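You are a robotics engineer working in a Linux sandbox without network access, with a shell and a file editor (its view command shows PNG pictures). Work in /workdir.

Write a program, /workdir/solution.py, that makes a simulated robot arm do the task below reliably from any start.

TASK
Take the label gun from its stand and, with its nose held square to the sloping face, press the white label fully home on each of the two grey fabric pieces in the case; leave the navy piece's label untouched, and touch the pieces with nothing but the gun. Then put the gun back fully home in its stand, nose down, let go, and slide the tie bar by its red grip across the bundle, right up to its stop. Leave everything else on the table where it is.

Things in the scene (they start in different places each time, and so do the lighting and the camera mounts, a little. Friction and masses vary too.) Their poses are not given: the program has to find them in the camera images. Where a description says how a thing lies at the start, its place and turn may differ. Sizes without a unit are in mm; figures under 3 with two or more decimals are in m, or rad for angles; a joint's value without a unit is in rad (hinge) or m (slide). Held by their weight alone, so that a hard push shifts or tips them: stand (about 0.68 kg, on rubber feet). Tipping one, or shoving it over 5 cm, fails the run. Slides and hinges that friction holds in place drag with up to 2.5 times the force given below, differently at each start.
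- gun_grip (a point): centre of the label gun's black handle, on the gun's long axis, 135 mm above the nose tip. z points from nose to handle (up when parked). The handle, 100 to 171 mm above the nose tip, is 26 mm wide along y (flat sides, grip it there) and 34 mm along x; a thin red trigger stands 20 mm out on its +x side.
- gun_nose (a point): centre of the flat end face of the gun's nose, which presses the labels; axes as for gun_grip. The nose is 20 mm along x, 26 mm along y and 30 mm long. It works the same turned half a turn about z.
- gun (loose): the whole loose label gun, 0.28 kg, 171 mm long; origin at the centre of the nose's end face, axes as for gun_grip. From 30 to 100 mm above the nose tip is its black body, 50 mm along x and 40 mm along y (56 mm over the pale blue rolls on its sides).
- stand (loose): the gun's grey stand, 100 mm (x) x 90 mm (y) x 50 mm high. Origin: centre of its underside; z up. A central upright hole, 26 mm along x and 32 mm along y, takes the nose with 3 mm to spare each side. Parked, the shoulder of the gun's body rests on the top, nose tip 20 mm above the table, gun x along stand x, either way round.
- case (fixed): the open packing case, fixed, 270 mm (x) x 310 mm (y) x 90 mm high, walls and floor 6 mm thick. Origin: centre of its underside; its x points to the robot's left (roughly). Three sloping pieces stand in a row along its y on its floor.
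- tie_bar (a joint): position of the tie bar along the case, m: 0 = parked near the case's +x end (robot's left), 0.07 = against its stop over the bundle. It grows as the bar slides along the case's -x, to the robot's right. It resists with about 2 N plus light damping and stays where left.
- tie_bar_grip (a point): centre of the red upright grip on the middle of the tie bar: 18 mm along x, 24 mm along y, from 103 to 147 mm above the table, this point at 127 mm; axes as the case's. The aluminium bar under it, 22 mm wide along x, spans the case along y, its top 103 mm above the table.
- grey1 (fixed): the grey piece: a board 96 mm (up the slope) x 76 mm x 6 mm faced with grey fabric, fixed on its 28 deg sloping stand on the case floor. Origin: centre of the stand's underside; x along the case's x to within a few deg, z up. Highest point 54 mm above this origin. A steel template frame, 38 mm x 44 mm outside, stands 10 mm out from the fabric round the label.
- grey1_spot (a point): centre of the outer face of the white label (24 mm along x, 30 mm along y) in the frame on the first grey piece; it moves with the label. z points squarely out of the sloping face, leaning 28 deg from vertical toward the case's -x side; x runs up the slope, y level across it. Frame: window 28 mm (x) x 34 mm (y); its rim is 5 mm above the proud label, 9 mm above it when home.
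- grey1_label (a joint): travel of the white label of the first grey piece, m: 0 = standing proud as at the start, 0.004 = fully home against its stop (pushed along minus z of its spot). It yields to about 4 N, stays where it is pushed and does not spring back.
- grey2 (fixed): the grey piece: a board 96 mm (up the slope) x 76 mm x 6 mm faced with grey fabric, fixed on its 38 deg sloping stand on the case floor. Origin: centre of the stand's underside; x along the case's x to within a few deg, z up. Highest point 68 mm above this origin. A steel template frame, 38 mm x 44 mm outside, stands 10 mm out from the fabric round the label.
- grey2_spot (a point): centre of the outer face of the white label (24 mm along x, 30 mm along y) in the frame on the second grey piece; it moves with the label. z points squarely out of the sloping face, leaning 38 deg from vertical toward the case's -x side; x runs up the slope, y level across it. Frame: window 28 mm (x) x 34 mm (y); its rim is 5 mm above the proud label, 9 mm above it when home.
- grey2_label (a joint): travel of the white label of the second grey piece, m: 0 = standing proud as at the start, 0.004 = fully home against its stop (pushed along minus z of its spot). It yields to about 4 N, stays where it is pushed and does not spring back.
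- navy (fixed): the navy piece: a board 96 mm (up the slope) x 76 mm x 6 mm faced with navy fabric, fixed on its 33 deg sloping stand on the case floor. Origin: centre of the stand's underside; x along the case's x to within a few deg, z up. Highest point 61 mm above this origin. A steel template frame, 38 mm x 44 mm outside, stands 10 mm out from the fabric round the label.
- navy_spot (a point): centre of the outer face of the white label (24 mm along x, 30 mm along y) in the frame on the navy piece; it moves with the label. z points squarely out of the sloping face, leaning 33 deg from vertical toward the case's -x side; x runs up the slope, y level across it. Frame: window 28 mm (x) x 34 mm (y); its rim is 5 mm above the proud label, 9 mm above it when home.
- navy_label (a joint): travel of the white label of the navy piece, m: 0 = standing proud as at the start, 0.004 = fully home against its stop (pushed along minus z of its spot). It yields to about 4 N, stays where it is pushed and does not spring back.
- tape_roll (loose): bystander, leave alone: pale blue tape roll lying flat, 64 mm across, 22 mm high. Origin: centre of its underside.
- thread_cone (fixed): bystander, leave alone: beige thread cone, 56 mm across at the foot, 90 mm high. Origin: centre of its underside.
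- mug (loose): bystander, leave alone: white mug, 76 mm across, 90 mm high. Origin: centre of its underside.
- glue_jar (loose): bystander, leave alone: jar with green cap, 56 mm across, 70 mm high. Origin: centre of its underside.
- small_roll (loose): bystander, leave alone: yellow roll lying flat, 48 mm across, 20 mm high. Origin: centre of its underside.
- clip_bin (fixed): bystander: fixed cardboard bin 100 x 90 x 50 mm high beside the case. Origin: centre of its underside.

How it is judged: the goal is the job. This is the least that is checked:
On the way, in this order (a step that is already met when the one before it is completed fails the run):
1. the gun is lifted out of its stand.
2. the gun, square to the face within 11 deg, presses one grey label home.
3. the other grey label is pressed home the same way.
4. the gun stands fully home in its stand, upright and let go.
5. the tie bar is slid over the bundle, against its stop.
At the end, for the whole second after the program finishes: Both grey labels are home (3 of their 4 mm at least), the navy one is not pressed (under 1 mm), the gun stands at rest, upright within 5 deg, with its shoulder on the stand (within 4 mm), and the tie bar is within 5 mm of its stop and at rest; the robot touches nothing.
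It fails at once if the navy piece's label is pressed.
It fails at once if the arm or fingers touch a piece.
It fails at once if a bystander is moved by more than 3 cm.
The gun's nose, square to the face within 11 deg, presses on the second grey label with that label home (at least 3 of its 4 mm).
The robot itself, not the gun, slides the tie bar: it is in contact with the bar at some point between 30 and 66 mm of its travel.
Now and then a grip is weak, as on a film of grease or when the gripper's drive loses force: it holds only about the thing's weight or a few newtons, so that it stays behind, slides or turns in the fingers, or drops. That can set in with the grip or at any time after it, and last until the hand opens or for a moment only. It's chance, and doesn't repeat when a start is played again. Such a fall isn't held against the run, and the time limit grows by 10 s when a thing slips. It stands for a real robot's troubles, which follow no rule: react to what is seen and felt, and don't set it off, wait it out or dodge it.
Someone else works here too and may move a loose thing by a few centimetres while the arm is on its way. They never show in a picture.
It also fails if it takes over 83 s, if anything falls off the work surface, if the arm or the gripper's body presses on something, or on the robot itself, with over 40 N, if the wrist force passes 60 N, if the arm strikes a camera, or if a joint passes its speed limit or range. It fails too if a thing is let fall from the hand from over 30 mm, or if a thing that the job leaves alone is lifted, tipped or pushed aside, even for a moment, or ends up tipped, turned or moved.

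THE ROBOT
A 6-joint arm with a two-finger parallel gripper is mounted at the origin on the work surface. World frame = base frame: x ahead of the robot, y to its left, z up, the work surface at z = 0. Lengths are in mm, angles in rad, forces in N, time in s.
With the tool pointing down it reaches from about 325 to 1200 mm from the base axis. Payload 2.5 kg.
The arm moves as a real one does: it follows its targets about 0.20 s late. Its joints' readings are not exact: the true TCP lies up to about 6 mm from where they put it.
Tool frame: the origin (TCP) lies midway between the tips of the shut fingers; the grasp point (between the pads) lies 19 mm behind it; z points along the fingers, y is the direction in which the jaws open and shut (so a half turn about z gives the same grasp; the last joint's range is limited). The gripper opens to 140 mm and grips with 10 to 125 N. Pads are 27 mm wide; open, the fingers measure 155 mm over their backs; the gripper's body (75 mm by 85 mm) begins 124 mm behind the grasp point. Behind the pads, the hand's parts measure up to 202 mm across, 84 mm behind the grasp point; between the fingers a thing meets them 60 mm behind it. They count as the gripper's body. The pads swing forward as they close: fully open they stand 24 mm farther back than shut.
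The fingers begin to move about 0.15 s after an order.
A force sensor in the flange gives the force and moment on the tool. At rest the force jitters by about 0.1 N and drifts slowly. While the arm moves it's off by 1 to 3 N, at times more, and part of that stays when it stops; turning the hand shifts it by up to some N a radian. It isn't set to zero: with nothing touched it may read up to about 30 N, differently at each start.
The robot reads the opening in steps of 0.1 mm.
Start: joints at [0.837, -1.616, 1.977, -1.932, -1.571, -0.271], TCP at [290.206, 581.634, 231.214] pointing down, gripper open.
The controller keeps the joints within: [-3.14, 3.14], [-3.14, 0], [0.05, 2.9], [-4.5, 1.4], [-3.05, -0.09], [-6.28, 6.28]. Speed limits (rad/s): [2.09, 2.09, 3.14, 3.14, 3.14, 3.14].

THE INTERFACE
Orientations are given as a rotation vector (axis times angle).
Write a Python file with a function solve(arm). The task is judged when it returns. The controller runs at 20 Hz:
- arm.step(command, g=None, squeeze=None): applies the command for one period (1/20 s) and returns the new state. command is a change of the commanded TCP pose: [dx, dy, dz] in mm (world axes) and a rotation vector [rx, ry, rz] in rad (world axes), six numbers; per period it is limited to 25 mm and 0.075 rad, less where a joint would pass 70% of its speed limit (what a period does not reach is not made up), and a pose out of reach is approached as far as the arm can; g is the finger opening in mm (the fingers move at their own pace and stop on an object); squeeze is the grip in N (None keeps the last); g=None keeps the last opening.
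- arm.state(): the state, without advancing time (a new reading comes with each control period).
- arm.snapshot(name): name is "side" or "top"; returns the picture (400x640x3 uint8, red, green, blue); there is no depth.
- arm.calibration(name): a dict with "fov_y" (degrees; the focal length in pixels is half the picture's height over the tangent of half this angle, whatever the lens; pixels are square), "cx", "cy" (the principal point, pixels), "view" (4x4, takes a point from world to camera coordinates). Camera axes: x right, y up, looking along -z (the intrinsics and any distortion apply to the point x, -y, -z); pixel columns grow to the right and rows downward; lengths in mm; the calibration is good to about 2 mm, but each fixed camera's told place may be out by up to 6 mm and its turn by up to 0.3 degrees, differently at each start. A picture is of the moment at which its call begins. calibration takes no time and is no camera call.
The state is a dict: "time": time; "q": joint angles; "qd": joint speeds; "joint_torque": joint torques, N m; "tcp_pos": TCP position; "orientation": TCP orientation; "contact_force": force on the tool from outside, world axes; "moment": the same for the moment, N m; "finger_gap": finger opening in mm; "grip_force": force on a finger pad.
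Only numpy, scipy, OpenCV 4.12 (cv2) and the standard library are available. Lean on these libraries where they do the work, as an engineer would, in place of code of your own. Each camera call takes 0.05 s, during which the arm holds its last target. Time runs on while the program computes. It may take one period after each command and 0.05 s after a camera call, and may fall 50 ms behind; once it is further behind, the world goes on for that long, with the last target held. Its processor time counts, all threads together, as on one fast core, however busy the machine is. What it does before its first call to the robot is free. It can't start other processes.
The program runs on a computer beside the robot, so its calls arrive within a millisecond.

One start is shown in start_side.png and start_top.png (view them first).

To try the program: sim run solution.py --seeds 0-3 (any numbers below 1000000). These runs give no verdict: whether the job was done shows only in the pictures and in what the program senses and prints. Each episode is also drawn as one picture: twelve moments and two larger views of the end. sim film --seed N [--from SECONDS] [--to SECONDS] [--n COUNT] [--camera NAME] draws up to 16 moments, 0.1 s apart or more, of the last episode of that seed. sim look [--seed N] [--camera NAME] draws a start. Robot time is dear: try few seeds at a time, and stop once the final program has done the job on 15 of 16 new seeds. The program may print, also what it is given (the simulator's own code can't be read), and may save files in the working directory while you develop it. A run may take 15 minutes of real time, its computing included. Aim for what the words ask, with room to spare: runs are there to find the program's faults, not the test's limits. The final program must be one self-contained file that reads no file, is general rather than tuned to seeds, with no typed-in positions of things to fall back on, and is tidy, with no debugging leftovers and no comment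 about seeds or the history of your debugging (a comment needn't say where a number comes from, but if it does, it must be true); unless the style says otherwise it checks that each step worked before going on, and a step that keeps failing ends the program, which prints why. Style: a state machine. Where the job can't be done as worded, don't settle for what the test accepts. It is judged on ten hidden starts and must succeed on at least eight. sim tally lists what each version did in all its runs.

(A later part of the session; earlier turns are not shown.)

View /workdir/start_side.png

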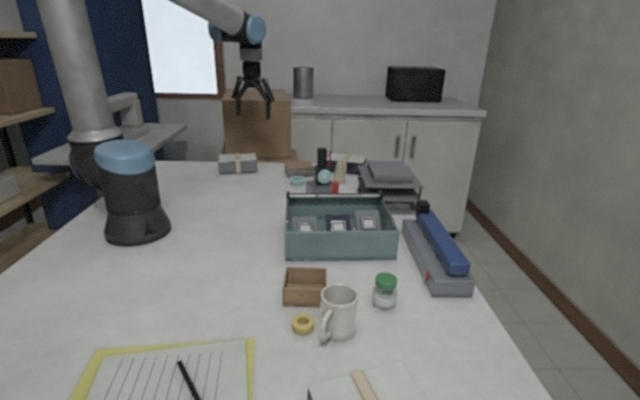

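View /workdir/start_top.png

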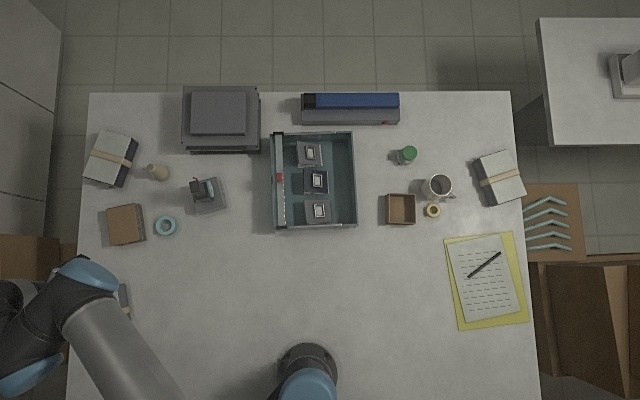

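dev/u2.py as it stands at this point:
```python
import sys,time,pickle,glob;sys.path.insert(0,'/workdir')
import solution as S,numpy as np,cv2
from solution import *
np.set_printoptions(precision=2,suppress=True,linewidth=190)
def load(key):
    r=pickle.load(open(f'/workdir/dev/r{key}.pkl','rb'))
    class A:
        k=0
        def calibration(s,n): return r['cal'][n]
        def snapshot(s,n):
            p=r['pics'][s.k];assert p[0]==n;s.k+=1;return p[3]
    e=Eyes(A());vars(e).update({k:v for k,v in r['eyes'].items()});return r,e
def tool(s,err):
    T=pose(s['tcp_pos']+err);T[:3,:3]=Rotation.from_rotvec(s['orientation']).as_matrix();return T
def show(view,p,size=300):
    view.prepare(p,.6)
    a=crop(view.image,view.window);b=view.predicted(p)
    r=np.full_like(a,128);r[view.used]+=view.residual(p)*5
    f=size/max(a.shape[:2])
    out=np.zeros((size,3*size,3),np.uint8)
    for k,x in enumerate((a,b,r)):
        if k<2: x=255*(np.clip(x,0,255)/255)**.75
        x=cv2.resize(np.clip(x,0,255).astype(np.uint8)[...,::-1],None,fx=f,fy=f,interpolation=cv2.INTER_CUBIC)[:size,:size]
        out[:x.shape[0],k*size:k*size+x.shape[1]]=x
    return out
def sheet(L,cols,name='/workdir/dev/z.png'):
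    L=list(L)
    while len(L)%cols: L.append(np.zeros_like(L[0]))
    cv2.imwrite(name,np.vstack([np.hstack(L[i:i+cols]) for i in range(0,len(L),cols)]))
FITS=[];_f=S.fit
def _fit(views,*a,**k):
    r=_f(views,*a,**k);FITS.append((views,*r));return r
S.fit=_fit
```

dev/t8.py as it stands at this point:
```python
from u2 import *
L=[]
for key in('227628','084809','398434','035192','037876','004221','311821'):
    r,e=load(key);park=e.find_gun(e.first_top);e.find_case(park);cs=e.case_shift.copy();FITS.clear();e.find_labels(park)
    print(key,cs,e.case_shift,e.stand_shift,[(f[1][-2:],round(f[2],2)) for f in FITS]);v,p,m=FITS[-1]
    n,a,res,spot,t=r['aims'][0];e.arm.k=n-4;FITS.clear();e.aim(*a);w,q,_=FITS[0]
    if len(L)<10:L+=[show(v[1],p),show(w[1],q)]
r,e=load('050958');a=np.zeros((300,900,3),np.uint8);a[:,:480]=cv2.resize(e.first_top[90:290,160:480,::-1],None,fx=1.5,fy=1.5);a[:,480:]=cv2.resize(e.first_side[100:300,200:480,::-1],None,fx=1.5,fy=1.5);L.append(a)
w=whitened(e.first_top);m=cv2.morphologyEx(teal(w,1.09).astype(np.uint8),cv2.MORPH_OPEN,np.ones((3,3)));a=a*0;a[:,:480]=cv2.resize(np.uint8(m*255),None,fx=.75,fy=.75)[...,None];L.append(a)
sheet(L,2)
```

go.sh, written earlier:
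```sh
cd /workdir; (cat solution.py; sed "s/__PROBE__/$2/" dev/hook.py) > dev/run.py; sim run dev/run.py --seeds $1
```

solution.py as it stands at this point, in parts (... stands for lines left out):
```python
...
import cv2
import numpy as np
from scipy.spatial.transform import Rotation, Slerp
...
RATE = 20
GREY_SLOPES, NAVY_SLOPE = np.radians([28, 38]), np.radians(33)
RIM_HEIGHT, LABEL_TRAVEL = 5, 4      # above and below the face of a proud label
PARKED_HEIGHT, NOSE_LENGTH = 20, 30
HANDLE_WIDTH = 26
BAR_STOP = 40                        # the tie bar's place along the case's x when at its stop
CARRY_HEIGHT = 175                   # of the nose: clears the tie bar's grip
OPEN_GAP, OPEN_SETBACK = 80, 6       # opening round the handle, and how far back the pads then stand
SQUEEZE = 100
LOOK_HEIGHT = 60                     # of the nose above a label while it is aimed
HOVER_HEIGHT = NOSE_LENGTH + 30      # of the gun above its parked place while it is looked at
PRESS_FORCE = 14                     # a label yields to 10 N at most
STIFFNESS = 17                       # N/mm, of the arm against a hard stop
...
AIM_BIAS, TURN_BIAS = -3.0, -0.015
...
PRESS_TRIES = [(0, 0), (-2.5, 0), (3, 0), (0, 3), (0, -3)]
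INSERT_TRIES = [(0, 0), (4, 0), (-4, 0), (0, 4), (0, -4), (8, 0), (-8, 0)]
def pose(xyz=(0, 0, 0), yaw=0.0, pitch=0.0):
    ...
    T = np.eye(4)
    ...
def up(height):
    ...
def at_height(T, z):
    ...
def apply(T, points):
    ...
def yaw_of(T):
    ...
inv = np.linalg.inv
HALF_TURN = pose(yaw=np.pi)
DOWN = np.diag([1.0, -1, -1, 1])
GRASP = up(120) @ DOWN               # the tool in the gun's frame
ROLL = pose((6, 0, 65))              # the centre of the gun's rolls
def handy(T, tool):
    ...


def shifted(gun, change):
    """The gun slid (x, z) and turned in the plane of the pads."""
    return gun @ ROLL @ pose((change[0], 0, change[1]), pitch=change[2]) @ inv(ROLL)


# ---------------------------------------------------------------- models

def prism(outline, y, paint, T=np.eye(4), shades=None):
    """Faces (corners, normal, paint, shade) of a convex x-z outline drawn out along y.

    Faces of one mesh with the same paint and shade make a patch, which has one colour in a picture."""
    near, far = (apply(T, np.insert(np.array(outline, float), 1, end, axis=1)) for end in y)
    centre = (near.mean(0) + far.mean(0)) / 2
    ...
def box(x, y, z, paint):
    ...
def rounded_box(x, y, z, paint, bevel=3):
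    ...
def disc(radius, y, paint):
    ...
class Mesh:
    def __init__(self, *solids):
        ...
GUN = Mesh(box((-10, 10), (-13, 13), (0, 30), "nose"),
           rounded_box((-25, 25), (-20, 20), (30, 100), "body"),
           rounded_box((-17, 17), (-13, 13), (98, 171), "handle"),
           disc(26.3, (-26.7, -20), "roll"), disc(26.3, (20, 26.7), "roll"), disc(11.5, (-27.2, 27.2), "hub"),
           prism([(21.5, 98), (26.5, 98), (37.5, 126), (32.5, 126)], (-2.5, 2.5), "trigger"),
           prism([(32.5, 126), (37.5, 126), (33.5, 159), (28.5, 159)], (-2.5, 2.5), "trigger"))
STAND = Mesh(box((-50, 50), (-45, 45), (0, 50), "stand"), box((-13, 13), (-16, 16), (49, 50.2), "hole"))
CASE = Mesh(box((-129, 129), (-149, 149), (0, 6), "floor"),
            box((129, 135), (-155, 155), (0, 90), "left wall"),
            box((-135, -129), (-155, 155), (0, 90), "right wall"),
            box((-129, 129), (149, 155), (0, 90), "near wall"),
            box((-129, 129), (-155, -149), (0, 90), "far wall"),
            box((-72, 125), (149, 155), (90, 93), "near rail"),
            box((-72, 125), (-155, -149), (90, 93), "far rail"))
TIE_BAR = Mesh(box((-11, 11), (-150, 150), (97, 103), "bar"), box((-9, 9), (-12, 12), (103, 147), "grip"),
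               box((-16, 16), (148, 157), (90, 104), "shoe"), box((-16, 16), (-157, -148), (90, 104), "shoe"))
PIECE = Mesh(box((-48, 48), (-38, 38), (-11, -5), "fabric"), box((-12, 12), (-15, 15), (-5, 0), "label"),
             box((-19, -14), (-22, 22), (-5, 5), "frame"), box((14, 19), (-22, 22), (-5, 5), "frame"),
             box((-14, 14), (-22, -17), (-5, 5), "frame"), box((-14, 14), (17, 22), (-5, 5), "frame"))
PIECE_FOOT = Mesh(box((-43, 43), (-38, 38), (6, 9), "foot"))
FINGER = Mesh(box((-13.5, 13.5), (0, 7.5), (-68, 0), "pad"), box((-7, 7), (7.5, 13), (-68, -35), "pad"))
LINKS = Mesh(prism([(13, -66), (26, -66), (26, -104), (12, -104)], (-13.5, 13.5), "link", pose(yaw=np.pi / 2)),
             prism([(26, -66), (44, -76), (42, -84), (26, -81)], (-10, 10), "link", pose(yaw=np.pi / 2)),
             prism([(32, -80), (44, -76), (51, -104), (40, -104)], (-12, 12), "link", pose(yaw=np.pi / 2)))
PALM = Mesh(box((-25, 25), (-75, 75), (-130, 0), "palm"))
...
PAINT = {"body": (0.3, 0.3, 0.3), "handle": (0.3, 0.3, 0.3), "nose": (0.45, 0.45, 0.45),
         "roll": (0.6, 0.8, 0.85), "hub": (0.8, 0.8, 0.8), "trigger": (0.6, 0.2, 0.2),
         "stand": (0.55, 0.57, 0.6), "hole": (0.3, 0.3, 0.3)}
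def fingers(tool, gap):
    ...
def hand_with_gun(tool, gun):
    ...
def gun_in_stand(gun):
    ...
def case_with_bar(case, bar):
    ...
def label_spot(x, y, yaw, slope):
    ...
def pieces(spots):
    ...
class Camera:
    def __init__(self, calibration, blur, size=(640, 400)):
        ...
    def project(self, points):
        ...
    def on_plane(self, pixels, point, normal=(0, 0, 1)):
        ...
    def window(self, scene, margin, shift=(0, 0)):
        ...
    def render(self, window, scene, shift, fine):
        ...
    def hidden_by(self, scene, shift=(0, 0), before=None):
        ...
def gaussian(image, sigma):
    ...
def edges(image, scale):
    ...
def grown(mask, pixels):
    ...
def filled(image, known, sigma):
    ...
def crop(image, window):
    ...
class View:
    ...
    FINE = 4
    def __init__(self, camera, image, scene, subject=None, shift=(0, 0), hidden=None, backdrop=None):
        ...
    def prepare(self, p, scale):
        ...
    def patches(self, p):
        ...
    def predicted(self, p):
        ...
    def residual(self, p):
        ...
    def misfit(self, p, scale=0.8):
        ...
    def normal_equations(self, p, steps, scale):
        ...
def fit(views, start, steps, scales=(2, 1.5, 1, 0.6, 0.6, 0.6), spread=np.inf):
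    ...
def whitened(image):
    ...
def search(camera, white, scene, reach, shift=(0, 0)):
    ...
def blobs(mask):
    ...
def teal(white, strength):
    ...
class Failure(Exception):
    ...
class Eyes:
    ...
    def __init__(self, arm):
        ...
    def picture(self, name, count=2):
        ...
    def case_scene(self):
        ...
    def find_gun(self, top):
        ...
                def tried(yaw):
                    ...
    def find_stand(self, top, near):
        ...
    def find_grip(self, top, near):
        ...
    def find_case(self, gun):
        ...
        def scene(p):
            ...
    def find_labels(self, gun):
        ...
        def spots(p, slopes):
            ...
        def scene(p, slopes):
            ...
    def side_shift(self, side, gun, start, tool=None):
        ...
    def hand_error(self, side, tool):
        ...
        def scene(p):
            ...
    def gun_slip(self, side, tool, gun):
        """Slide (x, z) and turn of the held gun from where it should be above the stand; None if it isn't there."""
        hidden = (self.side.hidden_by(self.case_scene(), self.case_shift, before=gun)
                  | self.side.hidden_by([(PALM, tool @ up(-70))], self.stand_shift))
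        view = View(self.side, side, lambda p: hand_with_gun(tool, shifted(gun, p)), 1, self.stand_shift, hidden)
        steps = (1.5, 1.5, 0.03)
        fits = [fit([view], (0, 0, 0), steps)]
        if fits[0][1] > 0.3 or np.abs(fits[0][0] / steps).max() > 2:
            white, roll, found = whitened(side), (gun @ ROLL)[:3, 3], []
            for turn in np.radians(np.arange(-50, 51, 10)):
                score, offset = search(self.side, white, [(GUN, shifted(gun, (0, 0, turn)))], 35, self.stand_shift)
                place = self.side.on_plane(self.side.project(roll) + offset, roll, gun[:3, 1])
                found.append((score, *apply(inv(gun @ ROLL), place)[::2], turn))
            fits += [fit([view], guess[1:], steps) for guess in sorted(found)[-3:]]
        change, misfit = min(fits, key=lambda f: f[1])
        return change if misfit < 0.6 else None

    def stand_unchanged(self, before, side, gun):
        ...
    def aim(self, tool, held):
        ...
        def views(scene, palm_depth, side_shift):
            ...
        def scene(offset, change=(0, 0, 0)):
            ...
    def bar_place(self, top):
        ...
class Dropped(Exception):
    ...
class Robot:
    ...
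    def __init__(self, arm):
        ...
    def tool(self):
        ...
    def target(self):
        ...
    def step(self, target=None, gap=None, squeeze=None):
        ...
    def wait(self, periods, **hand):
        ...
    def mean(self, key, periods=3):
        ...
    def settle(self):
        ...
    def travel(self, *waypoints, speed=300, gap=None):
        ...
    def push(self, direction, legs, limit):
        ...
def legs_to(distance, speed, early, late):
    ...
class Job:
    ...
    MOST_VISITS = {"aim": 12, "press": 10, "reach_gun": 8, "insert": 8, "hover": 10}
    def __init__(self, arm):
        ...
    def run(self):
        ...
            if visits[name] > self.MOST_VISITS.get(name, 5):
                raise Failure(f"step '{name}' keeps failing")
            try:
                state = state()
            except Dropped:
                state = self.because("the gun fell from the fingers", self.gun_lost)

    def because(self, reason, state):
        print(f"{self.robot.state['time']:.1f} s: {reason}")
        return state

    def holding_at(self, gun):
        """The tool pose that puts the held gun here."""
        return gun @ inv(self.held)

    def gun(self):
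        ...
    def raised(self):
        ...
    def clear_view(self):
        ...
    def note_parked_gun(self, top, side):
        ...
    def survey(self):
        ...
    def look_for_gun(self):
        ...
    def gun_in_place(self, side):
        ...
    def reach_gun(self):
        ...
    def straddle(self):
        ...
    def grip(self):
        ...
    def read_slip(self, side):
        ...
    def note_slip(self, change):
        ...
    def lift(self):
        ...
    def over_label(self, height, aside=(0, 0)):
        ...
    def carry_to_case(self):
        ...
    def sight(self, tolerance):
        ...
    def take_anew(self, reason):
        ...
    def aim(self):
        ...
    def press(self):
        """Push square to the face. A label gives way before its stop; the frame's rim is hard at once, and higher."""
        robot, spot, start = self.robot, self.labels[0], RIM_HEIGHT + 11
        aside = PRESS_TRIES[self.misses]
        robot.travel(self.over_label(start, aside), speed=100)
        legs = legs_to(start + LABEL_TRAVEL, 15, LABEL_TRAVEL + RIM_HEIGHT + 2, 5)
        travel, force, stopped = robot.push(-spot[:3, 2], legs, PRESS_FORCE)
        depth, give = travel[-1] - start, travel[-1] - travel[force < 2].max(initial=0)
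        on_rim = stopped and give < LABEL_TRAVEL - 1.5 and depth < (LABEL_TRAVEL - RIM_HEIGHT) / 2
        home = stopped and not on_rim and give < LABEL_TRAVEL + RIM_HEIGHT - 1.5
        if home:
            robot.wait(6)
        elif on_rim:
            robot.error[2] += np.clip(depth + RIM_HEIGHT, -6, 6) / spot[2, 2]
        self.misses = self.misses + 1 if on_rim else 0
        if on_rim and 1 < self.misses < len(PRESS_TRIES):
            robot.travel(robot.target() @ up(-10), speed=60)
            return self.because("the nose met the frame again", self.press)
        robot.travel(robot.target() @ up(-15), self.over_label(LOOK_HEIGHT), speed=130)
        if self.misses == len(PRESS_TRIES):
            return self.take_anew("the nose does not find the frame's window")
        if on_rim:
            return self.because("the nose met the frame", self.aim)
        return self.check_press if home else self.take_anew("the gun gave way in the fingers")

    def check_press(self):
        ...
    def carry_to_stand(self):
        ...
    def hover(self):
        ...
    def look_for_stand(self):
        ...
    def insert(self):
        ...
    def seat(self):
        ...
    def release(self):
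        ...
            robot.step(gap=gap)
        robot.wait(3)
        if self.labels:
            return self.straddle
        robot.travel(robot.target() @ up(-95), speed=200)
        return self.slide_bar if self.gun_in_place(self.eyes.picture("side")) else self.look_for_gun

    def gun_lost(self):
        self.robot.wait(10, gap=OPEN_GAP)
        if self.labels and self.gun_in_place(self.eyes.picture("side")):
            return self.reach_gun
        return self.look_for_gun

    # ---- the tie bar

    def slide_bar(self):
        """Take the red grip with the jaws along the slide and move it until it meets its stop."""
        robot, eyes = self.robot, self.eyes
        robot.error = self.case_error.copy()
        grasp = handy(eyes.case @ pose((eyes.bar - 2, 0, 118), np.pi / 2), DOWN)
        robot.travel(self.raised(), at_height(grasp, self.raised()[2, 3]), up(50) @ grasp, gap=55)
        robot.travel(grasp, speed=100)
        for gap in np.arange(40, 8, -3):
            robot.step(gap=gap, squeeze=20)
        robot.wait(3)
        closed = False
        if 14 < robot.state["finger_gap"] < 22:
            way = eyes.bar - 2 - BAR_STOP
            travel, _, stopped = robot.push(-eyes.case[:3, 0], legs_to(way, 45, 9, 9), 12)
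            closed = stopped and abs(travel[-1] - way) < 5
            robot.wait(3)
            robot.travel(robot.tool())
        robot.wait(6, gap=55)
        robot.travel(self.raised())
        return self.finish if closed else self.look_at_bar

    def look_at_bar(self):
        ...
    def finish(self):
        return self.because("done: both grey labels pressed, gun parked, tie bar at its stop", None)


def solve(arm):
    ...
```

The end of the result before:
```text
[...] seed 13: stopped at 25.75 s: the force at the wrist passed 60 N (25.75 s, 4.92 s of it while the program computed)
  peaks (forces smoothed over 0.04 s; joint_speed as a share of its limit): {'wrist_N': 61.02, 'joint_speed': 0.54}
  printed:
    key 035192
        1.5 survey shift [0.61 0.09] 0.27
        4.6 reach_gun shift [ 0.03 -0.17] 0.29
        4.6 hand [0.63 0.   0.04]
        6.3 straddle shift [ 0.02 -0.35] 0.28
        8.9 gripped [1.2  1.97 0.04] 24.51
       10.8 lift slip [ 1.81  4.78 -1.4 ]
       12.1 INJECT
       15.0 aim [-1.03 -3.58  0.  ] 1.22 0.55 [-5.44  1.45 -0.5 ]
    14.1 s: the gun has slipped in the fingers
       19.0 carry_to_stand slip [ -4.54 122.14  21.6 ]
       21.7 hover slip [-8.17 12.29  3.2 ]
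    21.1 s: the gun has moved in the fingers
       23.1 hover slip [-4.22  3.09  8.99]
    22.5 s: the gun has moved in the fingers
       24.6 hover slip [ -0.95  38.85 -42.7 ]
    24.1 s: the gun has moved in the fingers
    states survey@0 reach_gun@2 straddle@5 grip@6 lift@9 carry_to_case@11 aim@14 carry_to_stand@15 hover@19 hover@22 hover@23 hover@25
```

```bash
cd /workdir/dev; cp r035192.pkl swing1.pkl; cat > t8.py <<'E'
from u2 import *
r,e=load('035192');L=[]
for n,tag,s,im in r['pics'][6::2]:
    if s['time']>10:
        L.append(cv2.resize((im[60:260,250:450] if n=='side' else im[90:290,220:420])[...,::-1],None,fx=2.2,fy=2.2,interpolation=cv2.INTER_CUBIC));print(n,tag,s['time'],s['finger_gap'],s['grip_force'])
sheet(L,4)
E
python3 t8.py
```

View /workdir/dev/z.png

```text
side lift 10.3167 24.511 97.44585871696472
top aim 14.15 26.035 0.0
side aim 14.25 26.035 0.0
side carry_to_stand 18.5333 26.035 0.0
side hover 21.1667 26.035 0.0
side hover 22.5667 26.035 0.0
side hover 24.1 26.035 0.0
```

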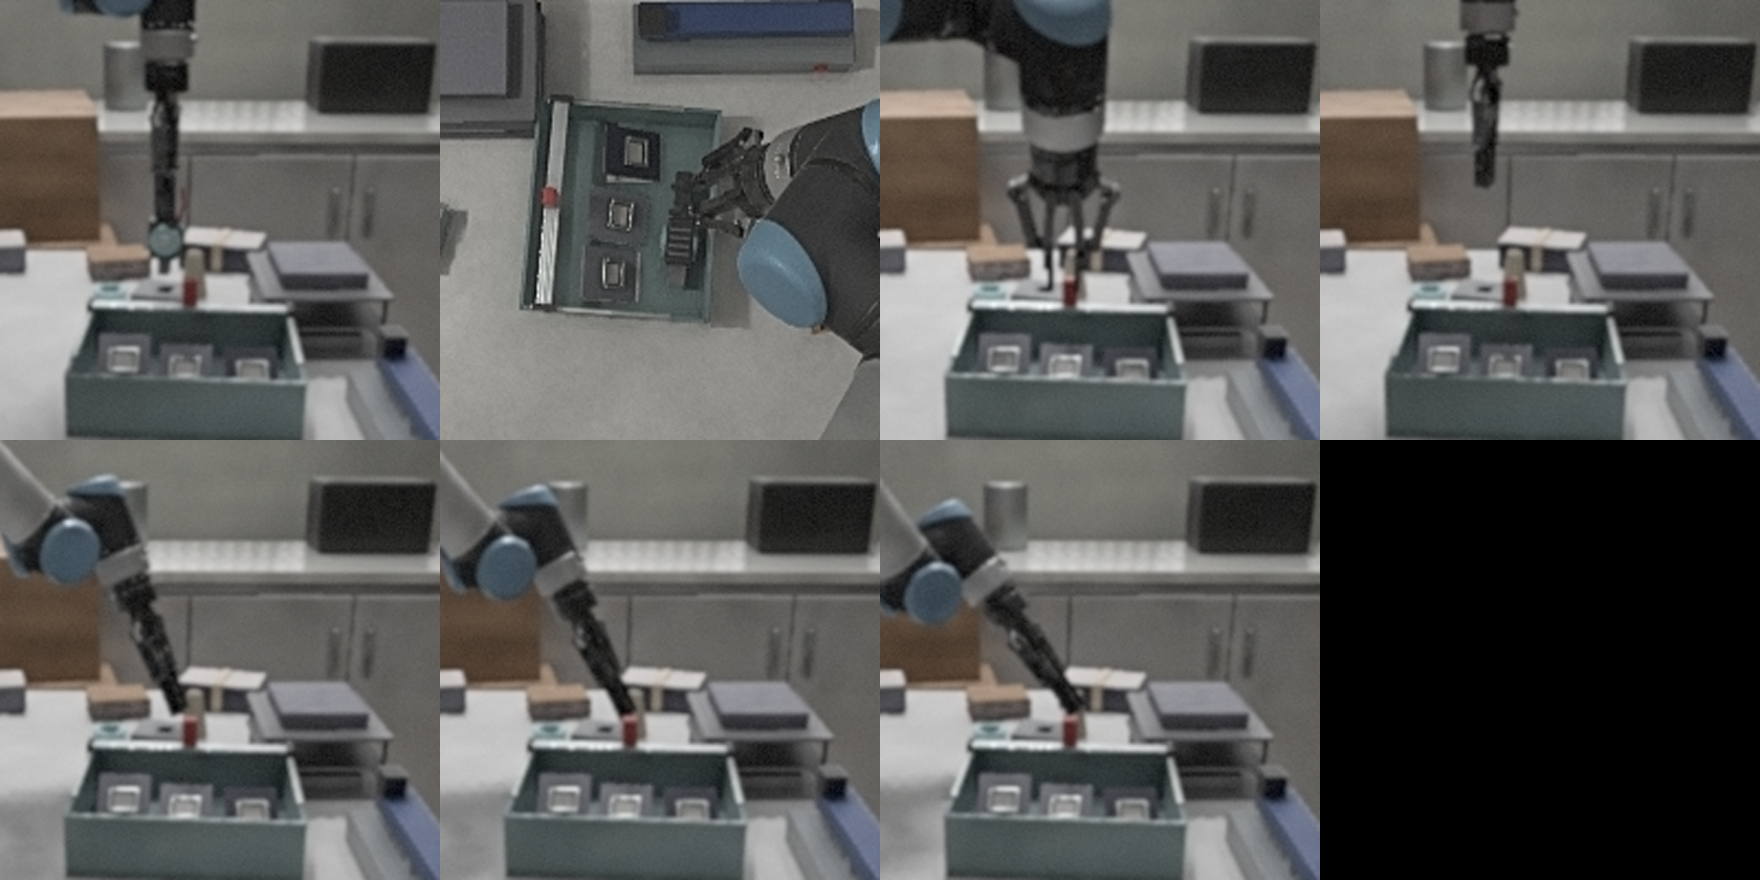

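```bash
cd /workdir; python3 - <<'E'
s=open('solution.py').read()
def rep(a,b):
    global s
    assert s.count(a)==1,(s.count(a),a);s=s.replace(a,b)
rep('''            fits += [fit([view], guess[1:], steps) for guess in sorted(found)[-3:]]
        change, misfit = min(fits, key=lambda f: f[1])
        return change if misfit < 0.6 else None
''','''            found = [guess for guess in found if between_pads(tool, shifted(gun, guess[1:]))]
            fits += [fit([view], guess[1:], steps) for guess in sorted(found)[-3:]]
        fits = [(misfit, *p) for p, misfit in fits if misfit < 0.5 and between_pads(tool, shifted(gun, p))]
        return np.array(min(fits)[1:]) if fits else None
''')
rep('''# ---------------------------------------------------------------- models
''','''def between_pads(tool, gun):
    """Whether the fingers could be holding a gun at this pose by its handle."""
    x, _, z = apply(inv(gun) @ tool, [(0, 0, -depth) for depth in range(0, 61, 10)]).T
    return z[0] > 88 and np.any((np.abs(x) < 28) & (z < 180))


# ---------------------------------------------------------------- models
''')
open('solution.py','w').write(s)
E
sed -i 's/return z\[0\] > 88 and np.any((np.abs(x) < 28) & (z < 180))/return z[0] > 88 and np.any((np.abs(x) < 28) \& (z < 182))/' solution.py
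for a in "13 weak:carry_to_case:25.9:1.2" "9 weak:press:25.9:0.5"; do bash dev/go.sh $a | grep -v "drawn\|^1 run"; done
```

```text
seed 13: ran (73.67 s, 8.62 s of it while the program computed)
  peaks (forces smoothed over 0.04 s; joint_speed as a share of its limit): {'wrist_N': 19.46, 'joint_speed': 0.6}
  printed:
    key 035192
        1.5 survey shift [0.61 0.09] 0.27
        4.6 reach_gun shift [ 0.04 -0.16] 0.29
        4.6 hand [0.45 0.   0.04]
        6.4 straddle shift [-0.02 -0.4 ] 0.29
        8.9 gripped [1.02 1.97 0.04] 24.51
       10.9 lift slip [ 1.75  4.72 -1.57]
       12.1 INJECT
       15.1 aim [-0.89  2.1   0.  ] 1.8 0.61 [-6.95  0.9   4.29]
    14.3 s: the gun has slipped in the fingers
       19.2 carry_to_stand slip [-19.77  -0.39  12.86]
       20.9 hover slip [ 1.77  6.03 -4.22]
       20.9 standcorr 1.0 621
       23.5 insert push to 10.97 of 11.0 from 10.97 medF -0.07 maxF 0.4 False
       25.9 seat push to 24.48 of 29.04 from 24.41 medF 3.47 maxF 4.57 True
       26.5 seat slip [ 0.15  3.03 -1.64]
       28.3 straddle shift [ 0.08 -0.29] 0.31
       30.7 gripped [1.06 2.11 0.04] 24.51
       32.6 lift slip [ 1.57  4.67 -1.67]
       36.8 aim [-0.21  4.51  0.  ] 0.62 0.28 [-3.23 -2.17 -1.05]
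       41.0 press push to 20.5 of 25.0 from 16.3 medF 10.19 maxF 14.23 True
       43.5 aim [0.22 0.37 0.  ] 0.63 0.28 [-3.74  0.76 -1.48]
       45.8 aim [ 0.4  -1.15  0.  ] 0.39 0.17 [ 0.64 -0.46 -0.47]
       50.0 press push to 20.2 of 25.0 from 15.96 medF 6.47 maxF 17.81 True
       52.5 aim [0.09 0.04 0.  ] 0.4 0.18 [-0.33 -0.86 -0.78]
       56.4 hover slip [ 2.02  4.48 -1.86]
       56.4 standcorr 1.0 621
       59.0 insert push to 10.9 of 11.0 from 10.9 medF -0.1 maxF 0.39 False
       61.2 seat push to 23.74 of 29.1 from 23.74 medF 5.44 maxF 5.44 True
       61.8 seat slip [-0.01  1.8  -0.55]
       63.9 release shift [ 0.06 -0.12] 0.28
       70.5 slide_bar push to 55.77 of 67.41 from 55.53 medF 8.98 maxF 13.57 True
    72.4 s: done: both grey labels pressed, gun parked, tie bar at its stop
    states survey@0 reach_gun@2 straddle@5 grip@6 lift@9 carry_to_case@11 aim@14 carry_to_stand@15 hover@19 insert@21 seat@24 release@27 straddle@27 grip@28 lift@31 carry_to_case@33 aim@36 press@37 check_press@43 aim@45 press@46 check_press@52 carry_to_stand@52 hover@56 insert@56 seat@59 release@62 slide_bar@64 finish@72
seed 9: ran (79.84 s, 7.34 s of it while the program computed)
  peaks (forces smoothed over 0.04 s; joint_speed as a share of its limit): {'wrist_N': 23.41, 'joint_speed': 0.36}
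  printed:
    key 004221
        1.6 survey shift [-0.07  0.88] 0.18
        6.4 reach_gun shift [-0.08 -0.08] 0.21
        6.4 hand [ 3.1   0.   -0.57]
        8.1 straddle shift [ 0.15 -0.11] 0.16
       10.7 gripped [ 1.49  7.08 -0.57] 24.51
       12.3 lift slip [-0.03  0.47  0.09]
       16.4 aim [ 2.35 -4.42  0.  ] 0.42 0.19 [0.1  1.83 0.22]
       17.0 INJECT
       21.4 press push to 24.14 of 25.0 from 18.95 medF 9.93 maxF 10.6 False
    22.7 s: the gun gave way in the fingers
       26.7 carry_to_stand slip [-13.59  -1.43   8.05]
       28.0 hover slip [-0.71  0.68  0.52]
       28.0 standcorr 1.0 7251
       30.7 insert push to 10.86 of 11.0 from 10.86 medF 0.38 maxF 0.75 False
       32.9 seat push to 23.49 of 29.14 from 23.49 medF 4.79 maxF 4.79 True
       33.1 seat slip [-0.49  0.81 -0.55]
       34.8 straddle shift [-0.37 -0.43] 0.16
       37.2 gripped [ 1.66  6.32 -0.57] 24.51
       38.8 lift slip [-0.97  1.14  0.05]
       42.9 aim [ 2.01 -4.07  0.  ] 0.51 0.23 [-0.52  1.4   0.02]
       47.1 press push to 19.49 of 25.0 from 15.3 medF 5.95 maxF 15.27 True
       49.6 aim [ 0.07 -0.18  0.  ] 0.46 0.21 [-1.49  1.01 -0.12]
       51.9 aim [ 0.17 -0.02  0.  ] 0.51 0.23 [-4.22 -1.43 -0.22]
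       55.9 press push to 18.97 of 25.0 from 14.75 medF 4.61 maxF 16.84 True
       58.5 aim [-0.15  0.58  0.  ] 0.59 0.26 [-3.9  -1.09  0.11]
       61.7 hover slip [-0.92  1.02  0.17]
       61.7 standcorr 1.0 7251
       64.4 insert push to 10.87 of 11.0 from 10.87 medF -0.16 maxF 0.77 False
       66.7 seat push to 23.71 of 29.13 from 23.71 medF 6.37 maxF 6.37 True
       66.9 seat slip [-0.93  1.41 -0.99]
       69.0 release shift [-0.53 -0.37] 0.21
       76.5 slide_bar push to 63.73 of 73.04 from 0.26 medF 2.98 maxF 14.09 True
    78.5 s: done: both grey labels pressed, gun parked, tie bar at its stop
    states survey@0 reach_gun@2 straddle@6 grip@8 lift@11 carry_to_case@12 aim@16 press@16 carry_to_stand@23 hover@27 insert@28 seat@31 release@33 straddle@34 grip@35 lift@37 carry_to_case@39 aim@42 press@43 check_press@49 aim@51 press@52 check_press@58 carry_to_stand@58 hover@61 insert@62 seat@64 release@67 slide_bar@69 finish@78
```

```bash
cd /workdir; python3 - <<'E'
s=open('solution.py').read()
def rep(a,b):
    global s
    assert s.count(a)==1,(s.count(a),a);s=s.replace(a,b)
rep("(z < 182)","(z < 190)")
rep('''    def because(self, reason, state):
        print(f"{self.robot.state['time']:.1f} s: {reason}")
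        return state
''','''    def report(self, text):
        print(f"{self.robot.state['time']:.1f} s: {text}")

    def because(self, reason, state):
        self.report(reason)
        return state
''')
rep('''            robot.wait(6)
        elif on_rim''','''            robot.wait(6)
            self.report(f"the label gave {give:.1f} mm and met its stop")
        elif on_rim''')
rep('''            closed = stopped and abs(travel[-1] - way) < 5
''','''            closed = stopped and abs(travel[-1] - way) < 5
            self.report(f"the tie bar slid {travel[-1]:.0f} mm of an expected {way:.0f} mm")
''')
rep('''        return self.because("done: both grey labels pressed, gun parked, tie bar at its stop", None)''','''        self.report("done: both grey labels pressed, gun parked, tie bar at its stop")''')
rep('''    def gun_lost(self):
''','''    def gun_lost(self):
        """The job can go on only if the gun stayed in its stand or fell back into it."""
''')
open('solution.py','w').write(s)
E
awk 'length>120' solution.py; sed -n '1,32p' solution.py; sed -n '/^# -* motion/,$p' solution.py
```

```text
            naviness.append(np.log(np.median(plan[ring < 9]) / r) + 3 * np.log(b / r))   # dark beside its label, and blue
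"""Press the two grey labels with the label gun, park the gun and close the tie bar.

Things are found by fitting rendered models to the pictures. Poses are 4x4 transforms in the
"scene" frame, the world as the top camera sees it. The side camera and the arm are both a few
millimetres out from that frame, so their errors are measured where they matter: at the stand and
over each label. Contacts are made slowly and judged by the force sensor. Lengths are in mm.
"""
import cv2
import numpy as np
from scipy.spatial.transform import Rotation, Slerp

cv2.setNumThreads(1)

RATE = 20
GREY_SLOPES, NAVY_SLOPE = np.radians([28, 38]), np.radians(33)
RIM_HEIGHT, LABEL_TRAVEL = 5, 4      # above and below the face of a proud label
PARKED_HEIGHT, NOSE_LENGTH = 20, 30
HANDLE_WIDTH = 26
BAR_STOP = 40                        # the tie bar's place along the case's x when at its stop
CARRY_HEIGHT = 175                   # of the nose: clears the tie bar's grip
OPEN_GAP, OPEN_SETBACK = 80, 6       # opening round the handle, and how far back the pads then stand
SQUEEZE = 100
LOOK_HEIGHT = 60                     # of the nose above a label while it is aimed
HOVER_HEIGHT = NOSE_LENGTH + 30      # of the gun above its parked place while it is looked at
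PRESS_FORCE = 14                     # a label yields to 10 N at most
STIFFNESS = 17                       # N/mm, of the arm against a hard stop
# Over the case the model fit puts the nose too far down the slope, and sees a gun that sits
# straight in the hand as slightly turned. Both were measured; the first by feeling out the frame.
AIM_BIAS, TURN_BIAS = -3.0, -0.015
# Offsets (x, y) tried in turn when the nose meets the label's frame, or the top of the stand.
PRESS_TRIES = [(0, 0), (-2.5, 0), (3, 0), (0, 3), (0, -3)]
INSERT_TRIES = [(0, 0), (4, 0), (-4, 0), (0, 4), (0, -4), (8, 0), (-8, 0)]
# ---------------------------------------------------------------- motion

class Dropped(Exception):
    """The gun has left the fingers."""


class Robot:
    """Moves the tool in the scene frame; `error` is where the arm's own origin lies in that frame."""

    def __init__(self, arm):
        self.arm, self.state = arm, arm.state()
        self.error = np.zeros(3)
        self.holding = False
        self.command = self.tool()

    def tool(self):
        T = pose(self.state["tcp_pos"] + self.error)
        T[:3, :3] = Rotation.from_rotvec(self.state["orientation"]).as_matrix()
        return T

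    def target(self):
        return pose(self.error) @ self.command

    def step(self, target=None, gap=None, squeeze=None):
        command = self.command if target is None else pose(-self.error) @ target
        turn = Rotation.from_matrix(command[:3, :3] @ self.command[:3, :3].T).as_rotvec()
        self.state = self.arm.step([*(command - self.command)[:3, 3], *turn], g=gap, squeeze=squeeze)
        self.command = command
        if self.holding and self.state["finger_gap"] < HANDLE_WIDTH / 2:
            self.holding = False
            raise Dropped

    def wait(self, periods, **hand):
        for _ in range(periods):
            self.step(**hand)

    def mean(self, key, periods=3):
        readings = []
        for _ in range(periods):
            self.step()
            readings.append(self.state[key])
        return np.mean(readings, 0)

    def settle(self):
        for _ in range(15):
            self.step()
            if np.abs(self.state["qd"]).max() < 0.006:
                break
        # Whatever the controller cut from a command is lost, so count on from where the arm is.
        if np.linalg.norm((self.tool() - self.target())[:3, 3]) > 3:
            self.command = pose(-self.error) @ self.tool()

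    def travel(self, *waypoints, speed=300, gap=None):
        """Move through the waypoints with rounded corners and come to rest."""
        poses = np.array([self.target(), *waypoints])
        if np.allclose(poses, poses[0], atol=1e-3):
            return
        turns = Rotation.from_matrix(poses[:, :3, :3])
        spans = np.maximum(np.linalg.norm(np.diff(poses[:, :3, 3], axis=0), axis=1) / speed,
                           (turns[1:] * turns[:-1].inv()).magnitude() / 1.0)
        knots = np.r_[0, np.cumsum(spans + 1e-6)]
        ramp = int(np.clip(knots[-1] * RATE + 2, 3, 9))
        times = np.clip(np.arange(2 - ramp, knots[-1] * RATE + ramp) / RATE, 0, knots[-1])
        path = [np.interp(times, knots, poses[:, i, 3]) for i in range(3)] + [times]
        path = np.array([np.convolve(row, np.ones(ramp) / ramp, "valid") for row in path])
        for place, turn in zip(path[:3].T, Slerp(knots, turns)(np.clip(path[3], 0, knots[-1])).as_matrix()):
            target = pose(place)
            target[:3, :3] = turn
            self.step(target, gap)
        self.settle()

    def push(self, direction, legs, limit):
        """Move along a direction by (distance, speed) legs until the force against it passes the limit.

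        Returns the travel and the force at each period, and whether the limit was met; if so the
        tool stays pressed on with about that force."""
        start, zero, trace = self.target(), self.mean("contact_force"), []
        advances = [np.full(n := int(np.ceil(distance / speed * RATE)), distance / n) for distance, speed in legs]
        for reach in np.cumsum(np.concatenate(advances + [np.zeros(4)])):
            self.step(pose(reach * direction) @ start)
            trace.append(((self.tool() - start)[:3, 3] @ direction, (zero - self.state["contact_force"]) @ direction))
            if trace[-1][1] > limit:
                self.step(pose((trace[-1][0] + limit / STIFFNESS) * direction) @ start)
                return *np.transpose(trace), True
        return *np.transpose(trace), False


def legs_to(distance, speed, early, late):
    """Legs of a push to a stop expected at this distance: slow from `early` before it to `late` after it."""
    if distance <= early:
        return [(max(distance, 0) + late, 6)]
    return [(distance - early, speed), (early + late, 6)]


# ---------------------------------------------------------------- the job

class Job:
    """The state machine: each state is a method that returns the next one."""

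    MOST_VISITS = {"aim": 12, "press": 10, "reach_gun": 8, "insert": 8, "hover": 10}

    def __init__(self, arm):
        self.robot, self.eyes = Robot(arm), Eyes(arm)
        self.home = self.robot.tool()
        self.park = None                 # the gun's pose when in its stand
        self.held = None                 # the gun in the tool's frame
        self.stand_error = np.zeros(3)   # the arm's error at the stand
        self.case_error = None           # and over the case
        self.slip_limit = 1.0            # raised if the look over the case gives a false alarm
        self.rest_reading = np.zeros(3)  # what the look at the stand reads for a gun that has not slipped
        self.suspect = False             # the gun may hang differently from what `held` says
        self.empty_stand = None          # side picture taken just after the gun was lifted out
        self.labels = []                 # spots still to be pressed
        self.misses = 0                  # presses or insertions in a row that met an edge

    def run(self):
        state, visits = self.survey, {}
        while state:
            name = state.__name__
            visits[name] = visits.get(name, 0) + 1
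            if visits[name] > self.MOST_VISITS.get(name, 5):
                raise Failure(f"step '{name}' keeps failing")
            try:
                state = state()
            except Dropped:
                state = self.because("the gun fell from the fingers", self.gun_lost)

    def report(self, text):
        print(f"{self.robot.state['time']:.1f} s: {text}")

    def because(self, reason, state):
        self.report(reason)
        return state

    def holding_at(self, gun):
        """The tool pose that puts the held gun here."""
        return gun @ inv(self.held)

    def gun(self):
        return self.robot.tool() @ self.held

    def raised(self):
        """The tool lifted straight up, if need be, to where it can cross the table."""
        tool = self.robot.target()
        lowest = (tool @ self.held if self.robot.holding else tool @ up(55))[2, 3]
        return up(max(CARRY_HEIGHT - lowest, 0)) @ tool

    def clear_view(self):
        """Swing the arm out past the stand and take a top picture."""
        start = self.raised()
        bearing = np.arctan2(self.park[1, 3], self.park[0, 3])
        aside = pose(yaw=bearing + np.copysign(0.65, bearing)) @ pose((600, 0, 0))
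        self.robot.travel(start, pose((*(aside - start)[:2, 3], 0)) @ start)
        return self.eyes.picture("top")

    def note_parked_gun(self, top, side):
        self.park = self.eyes.find_gun(top)
        if self.park is None:
            raise Failure("the gun is not to be seen standing in its stand")
        if self.eyes.case is None:
            self.eyes.find_case(self.park)
        self.eyes.stand_shift, _ = self.eyes.side_shift(side, self.park, self.eyes.case_shift)

    # ---- taking the gun

    def survey(self):
        self.note_parked_gun(self.eyes.first_top, self.eyes.first_side)
        self.eyes.find_labels(self.park)
        self.labels = sorted(self.eyes.greys, key=lambda spot: -spot[0, 3])
        return self.reach_gun

    def look_for_gun(self):
        self.note_parked_gun(self.clear_view(), self.eyes.picture("side"))
        return self.reach_gun if self.labels else self.slide_bar

    def gun_in_place(self, side):
        shift, misfit = self.eyes.side_shift(side, self.park, self.eyes.stand_shift, self.robot.tool())
        return misfit < 0.6 and np.all(np.abs(shift - self.eyes.stand_shift) < (2.5, 0.9))

    def reach_gun(self):
        robot = self.robot
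        robot.error = self.stand_error.copy()
        grasp = handy(self.park, GRASP)
        robot.travel(self.raised(), up(95) @ grasp, gap=OPEN_GAP)
        side = self.eyes.picture("side")
        if not self.gun_in_place(side):
            return self.because("the gun has been moved", self.look_for_gun)
        robot.error += self.eyes.hand_error(side, robot.tool())
        return self.straddle

    def straddle(self):
        self.robot.travel(handy(self.park, GRASP), speed=130)
        if not self.gun_in_place(self.eyes.picture("side")):
            return self.because("the gun has been moved", self.look_for_gun)
        return self.grip

    def grip(self):
        """Close slowly, centre the hand on the handle once a finger touches it, then squeeze."""
        robot = self.robot
        grasp = robot.target()
        zero = robot.mean("moment")
        for gap in np.arange(HANDLE_WIDTH + 34, HANDLE_WIDTH - 4, -1.3):
            robot.step(gap=gap, squeeze=10)
            moment = (robot.state["moment"] - zero) @ grasp[:3, 0]
            if abs(moment) > 0.08:
                touch = robot.state["finger_gap"]
                robot.step(gap=touch + 2)
                robot.error += np.sign(moment) * max(touch - HANDLE_WIDTH, 0) / 2 * grasp[:3, 1]
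                robot.travel(grasp, speed=40)
                break
        for gap in np.arange(robot.state["finger_gap"], HANDLE_WIDTH - 6, -3):
            robot.step(gap=gap)
        robot.wait(2)
        robot.wait(5, gap=0, squeeze=SQUEEZE)
        if abs(robot.state["finger_gap"] - HANDLE_WIDTH) > 4:
            robot.wait(8, gap=OPEN_GAP)
            return self.because("the fingers missed the handle", self.look_for_gun)
        self.stand_error, self.held, robot.holding = robot.error.copy(), inv(grasp) @ self.park, True
        return self.lift

    def read_slip(self, side):
        change = self.eyes.gun_slip(side, self.robot.tool(), self.gun())
        if change is None:
            raise Failure("the gun is not to be seen in the hand")
        return change

    def note_slip(self, change):
        """Correct `held` if the change is more than the look's own scatter; True if it is."""
        if np.all(np.abs(change) < (1.2, 2, 0.02)):
            return False
        self.held = shifted(self.held, change)
        return True

    def lift(self):
        self.robot.travel(self.holding_at(up(HOVER_HEIGHT) @ self.park), speed=100)
        side = self.eyes.picture("side")
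        change = self.read_slip(side)
        self.misses, self.suspect = 0, False
        # Lifting can't push the gun up into the hand, so an upward reading is the look's own offset.
        if abs(change[0]) < 4 and change[1] > -4 and abs(change[2]) < 0.08:
            self.rest_reading, self.empty_stand = change, side
            return self.carry_to_case
        self.empty_stand = None
        self.note_slip(change - self.rest_reading)
        if self.gun()[2, 3] < PARKED_HEIGHT + NOSE_LENGTH - 3:
            return self.because("the gun stayed behind in its stand", self.seat)
        return self.because("the gun slid in the fingers", self.hover)

    # ---- pressing the labels

    def over_label(self, height, aside=(0, 0)):
        return handy(self.labels[0] @ pose((aside[0] + AIM_BIAS, aside[1], height)), inv(self.held))

    def carry_to_case(self):
        approach = (CARRY_HEIGHT - self.labels[0][2, 3]) / self.labels[0][2, 2]
        self.robot.travel(self.raised(), self.over_label(approach), self.over_label(LOOK_HEIGHT))
        return self.aim

    def sight(self, tolerance):
        """Correct the arm's error from a look at the held gun; False if the gun has slipped."""
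        offset, slip = self.eyes.aim(self.robot.tool(), self.held)
        if max(slip, np.linalg.norm(offset) / tolerance) > self.slip_limit:
            return False
        self.robot.error += offset
        self.case_error = self.robot.error.copy()
        return True

    def take_anew(self, reason):
        """Put the gun back in its stand, which straightens it, to take it with a fresh grip."""
        self.suspect = True
        return self.because(reason, self.carry_to_stand)

    def aim(self):
        return self.press if self.sight(14) else self.take_anew("the gun has slipped in the fingers")

    def press(self):
        """Push square to the face. A label gives way before its stop; the frame's rim is hard at once, and higher."""
        robot, spot, start = self.robot, self.labels[0], RIM_HEIGHT + 11
        aside = PRESS_TRIES[self.misses]
        robot.travel(self.over_label(start, aside), speed=100)
        legs = legs_to(start + LABEL_TRAVEL, 15, LABEL_TRAVEL + RIM_HEIGHT + 2, 5)
        travel, force, stopped = robot.push(-spot[:3, 2], legs, PRESS_FORCE)
        depth, give = travel[-1] - start, travel[-1] - travel[force < 2].max(initial=0)
        on_rim = stopped and give < LABEL_TRAVEL - 1.5 and depth < (LABEL_TRAVEL - RIM_HEIGHT) / 2
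        home = stopped and not on_rim and give < LABEL_TRAVEL + RIM_HEIGHT - 1.5
        if home:
            robot.wait(6)
            self.report(f"the label gave {give:.1f} mm and met its stop")
        elif on_rim:
            robot.error[2] += np.clip(depth + RIM_HEIGHT, -6, 6) / spot[2, 2]
        self.misses = self.misses + 1 if on_rim else 0
        if on_rim and 1 < self.misses < len(PRESS_TRIES):
            robot.travel(robot.target() @ up(-10), speed=60)
            return self.because("the nose met the frame again", self.press)
        robot.travel(robot.target() @ up(-15), self.over_label(LOOK_HEIGHT), speed=130)
        if self.misses == len(PRESS_TRIES):
            return self.take_anew("the nose does not find the frame's window")
        if on_rim:
            return self.because("the nose met the frame", self.aim)
        return self.check_press if home else self.take_anew("the gun gave way in the fingers")

    def check_press(self):
        """The stop that was felt was the label's only if the gun has kept its place in the hand."""
        if not self.sight(3):
            return self.take_anew("the gun slipped while pressing")
        self.labels.pop(0)
        if not self.labels:
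            return self.carry_to_stand
        self.robot.travel(self.over_label(LOOK_HEIGHT), speed=200)
        return self.aim

    # ---- parking the gun

    def carry_to_stand(self):
        robot = self.robot
        slack = 40 if self.suspect else 0
        robot.error, self.misses = self.stand_error.copy(), 0
        tool = robot.target()
        back = tool @ up(max(CARRY_HEIGHT + slack - self.gun()[2, 3], 0) / tool[2, 2])
        robot.travel(back, self.holding_at(at_height(self.park, CARRY_HEIGHT + slack)),
                     self.holding_at(up(HOVER_HEIGHT + slack) @ self.park))
        if self.suspect:
            change = self.read_slip(self.eyes.picture("side")) - self.rest_reading
            if np.all(np.abs(change) < (2, 3, 0.035)):
                self.slip_limit *= 1.4
            self.note_slip(change)
        return self.hover

    def hover(self):
        """Hold the gun upright over the hole and see that gun and stand are where they should be."""
        self.robot.travel(self.holding_at(up(HOVER_HEIGHT) @ self.park), speed=130)
        side = self.eyes.picture("side")
        change = self.read_slip(side) - self.rest_reading
        if self.note_slip(change) and np.any(np.abs(change) > (6, 10, 0.07)):
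            return self.because("the gun has moved in the fingers", self.hover)
        if self.empty_stand is None:
            self.empty_stand = side
        elif not self.eyes.stand_unchanged(self.empty_stand, side, self.park):
            return self.because("the stand seems to have been moved", self.look_for_stand)
        return self.insert

    def look_for_stand(self):
        park = self.eyes.find_stand(self.clear_view(), self.park)
        if park is None:
            raise Failure("the stand is not to be seen")
        self.park, self.empty_stand, self.misses = park, None, 0
        self.robot.travel(self.holding_at(at_height(park, CARRY_HEIGHT)))
        return self.hover

    def insert(self):
        robot = self.robot
        aside = INSERT_TRIES[self.misses % len(INSERT_TRIES)]
        robot.travel(self.holding_at(self.park @ pose((*aside, NOSE_LENGTH + 5))), speed=80)
        _, _, blocked = robot.push(np.array([0, 0, -1]), [(11, 9)], 2.5)
        if not blocked:
            return self.seat
        self.misses += 1
        robot.travel(up(6) @ robot.target(), speed=60)
        return self.because("the nose met the top of the stand", self.hover)

    def seat(self):
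        """Lower the gun until its shoulder rests on the stand, and look before letting go."""
        robot = self.robot
        height = self.gun()[2, 3] - PARKED_HEIGHT
        robot.push(np.array([0, 0, -1]), legs_to(height, 18, 5, 5), 4)
        robot.settle()
        self.note_slip(self.read_slip(self.eyes.picture("side")))
        if self.gun()[2, 3] > PARKED_HEIGHT + NOSE_LENGTH / 2:
            robot.travel(up(25) @ robot.target(), speed=60)
            return self.because("the gun did not go down into the stand", self.look_for_stand)
        return self.release

    def release(self):
        robot = self.robot
        robot.holding = False
        for gap in np.linspace(HANDLE_WIDTH, OPEN_GAP, 8):
            robot.step(gap=gap)
        robot.wait(3)
        if self.labels:
            return self.straddle
        robot.travel(robot.target() @ up(-95), speed=200)
        return self.slide_bar if self.gun_in_place(self.eyes.picture("side")) else self.look_for_gun

    def gun_lost(self):
        """The job can go on only if the gun stayed in its stand or fell back into it."""
        self.robot.wait(10, gap=OPEN_GAP)
        if self.labels and self.gun_in_place(self.eyes.picture("side")):
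            return self.reach_gun
        return self.look_for_gun

    # ---- the tie bar

    def slide_bar(self):
        """Take the red grip with the jaws along the slide and move it until it meets its stop."""
        robot, eyes = self.robot, self.eyes
        robot.error = self.case_error.copy()
        grasp = handy(eyes.case @ pose((eyes.bar - 2, 0, 118), np.pi / 2), DOWN)
        robot.travel(self.raised(), at_height(grasp, self.raised()[2, 3]), up(50) @ grasp, gap=55)
        robot.travel(grasp, speed=100)
        for gap in np.arange(40, 8, -3):
            robot.step(gap=gap, squeeze=20)
        robot.wait(3)
        closed = False
        if 14 < robot.state["finger_gap"] < 22:
            way = eyes.bar - 2 - BAR_STOP
            travel, _, stopped = robot.push(-eyes.case[:3, 0], legs_to(way, 45, 9, 9), 12)
            closed = stopped and abs(travel[-1] - way) < 5
            self.report(f"the tie bar slid {travel[-1]:.0f} mm of an expected {way:.0f} mm")
            robot.wait(3)
            robot.travel(robot.tool())
        robot.wait(6, gap=55)
        robot.travel(self.raised())
        return self.finish if closed else self.look_at_bar

    def look_at_bar(self):
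        tool = self.robot.target()
        self.robot.travel(pose((*(self.home - tool)[:2, 3], 0)) @ tool)
        self.eyes.bar = self.eyes.bar_place(self.eyes.picture("top"))
        if self.eyes.bar > BAR_STOP + 3:
            return self.because("the tie bar is short of its stop", self.slide_bar)
        return self.finish

    def finish(self):
        self.report("done: both grey labels pressed, gun parked, tie bar at its stop")


def solve(arm):
    try:
        Job(arm).run()
    except Failure as failure:
        print(f"gave up: {failure}")
```

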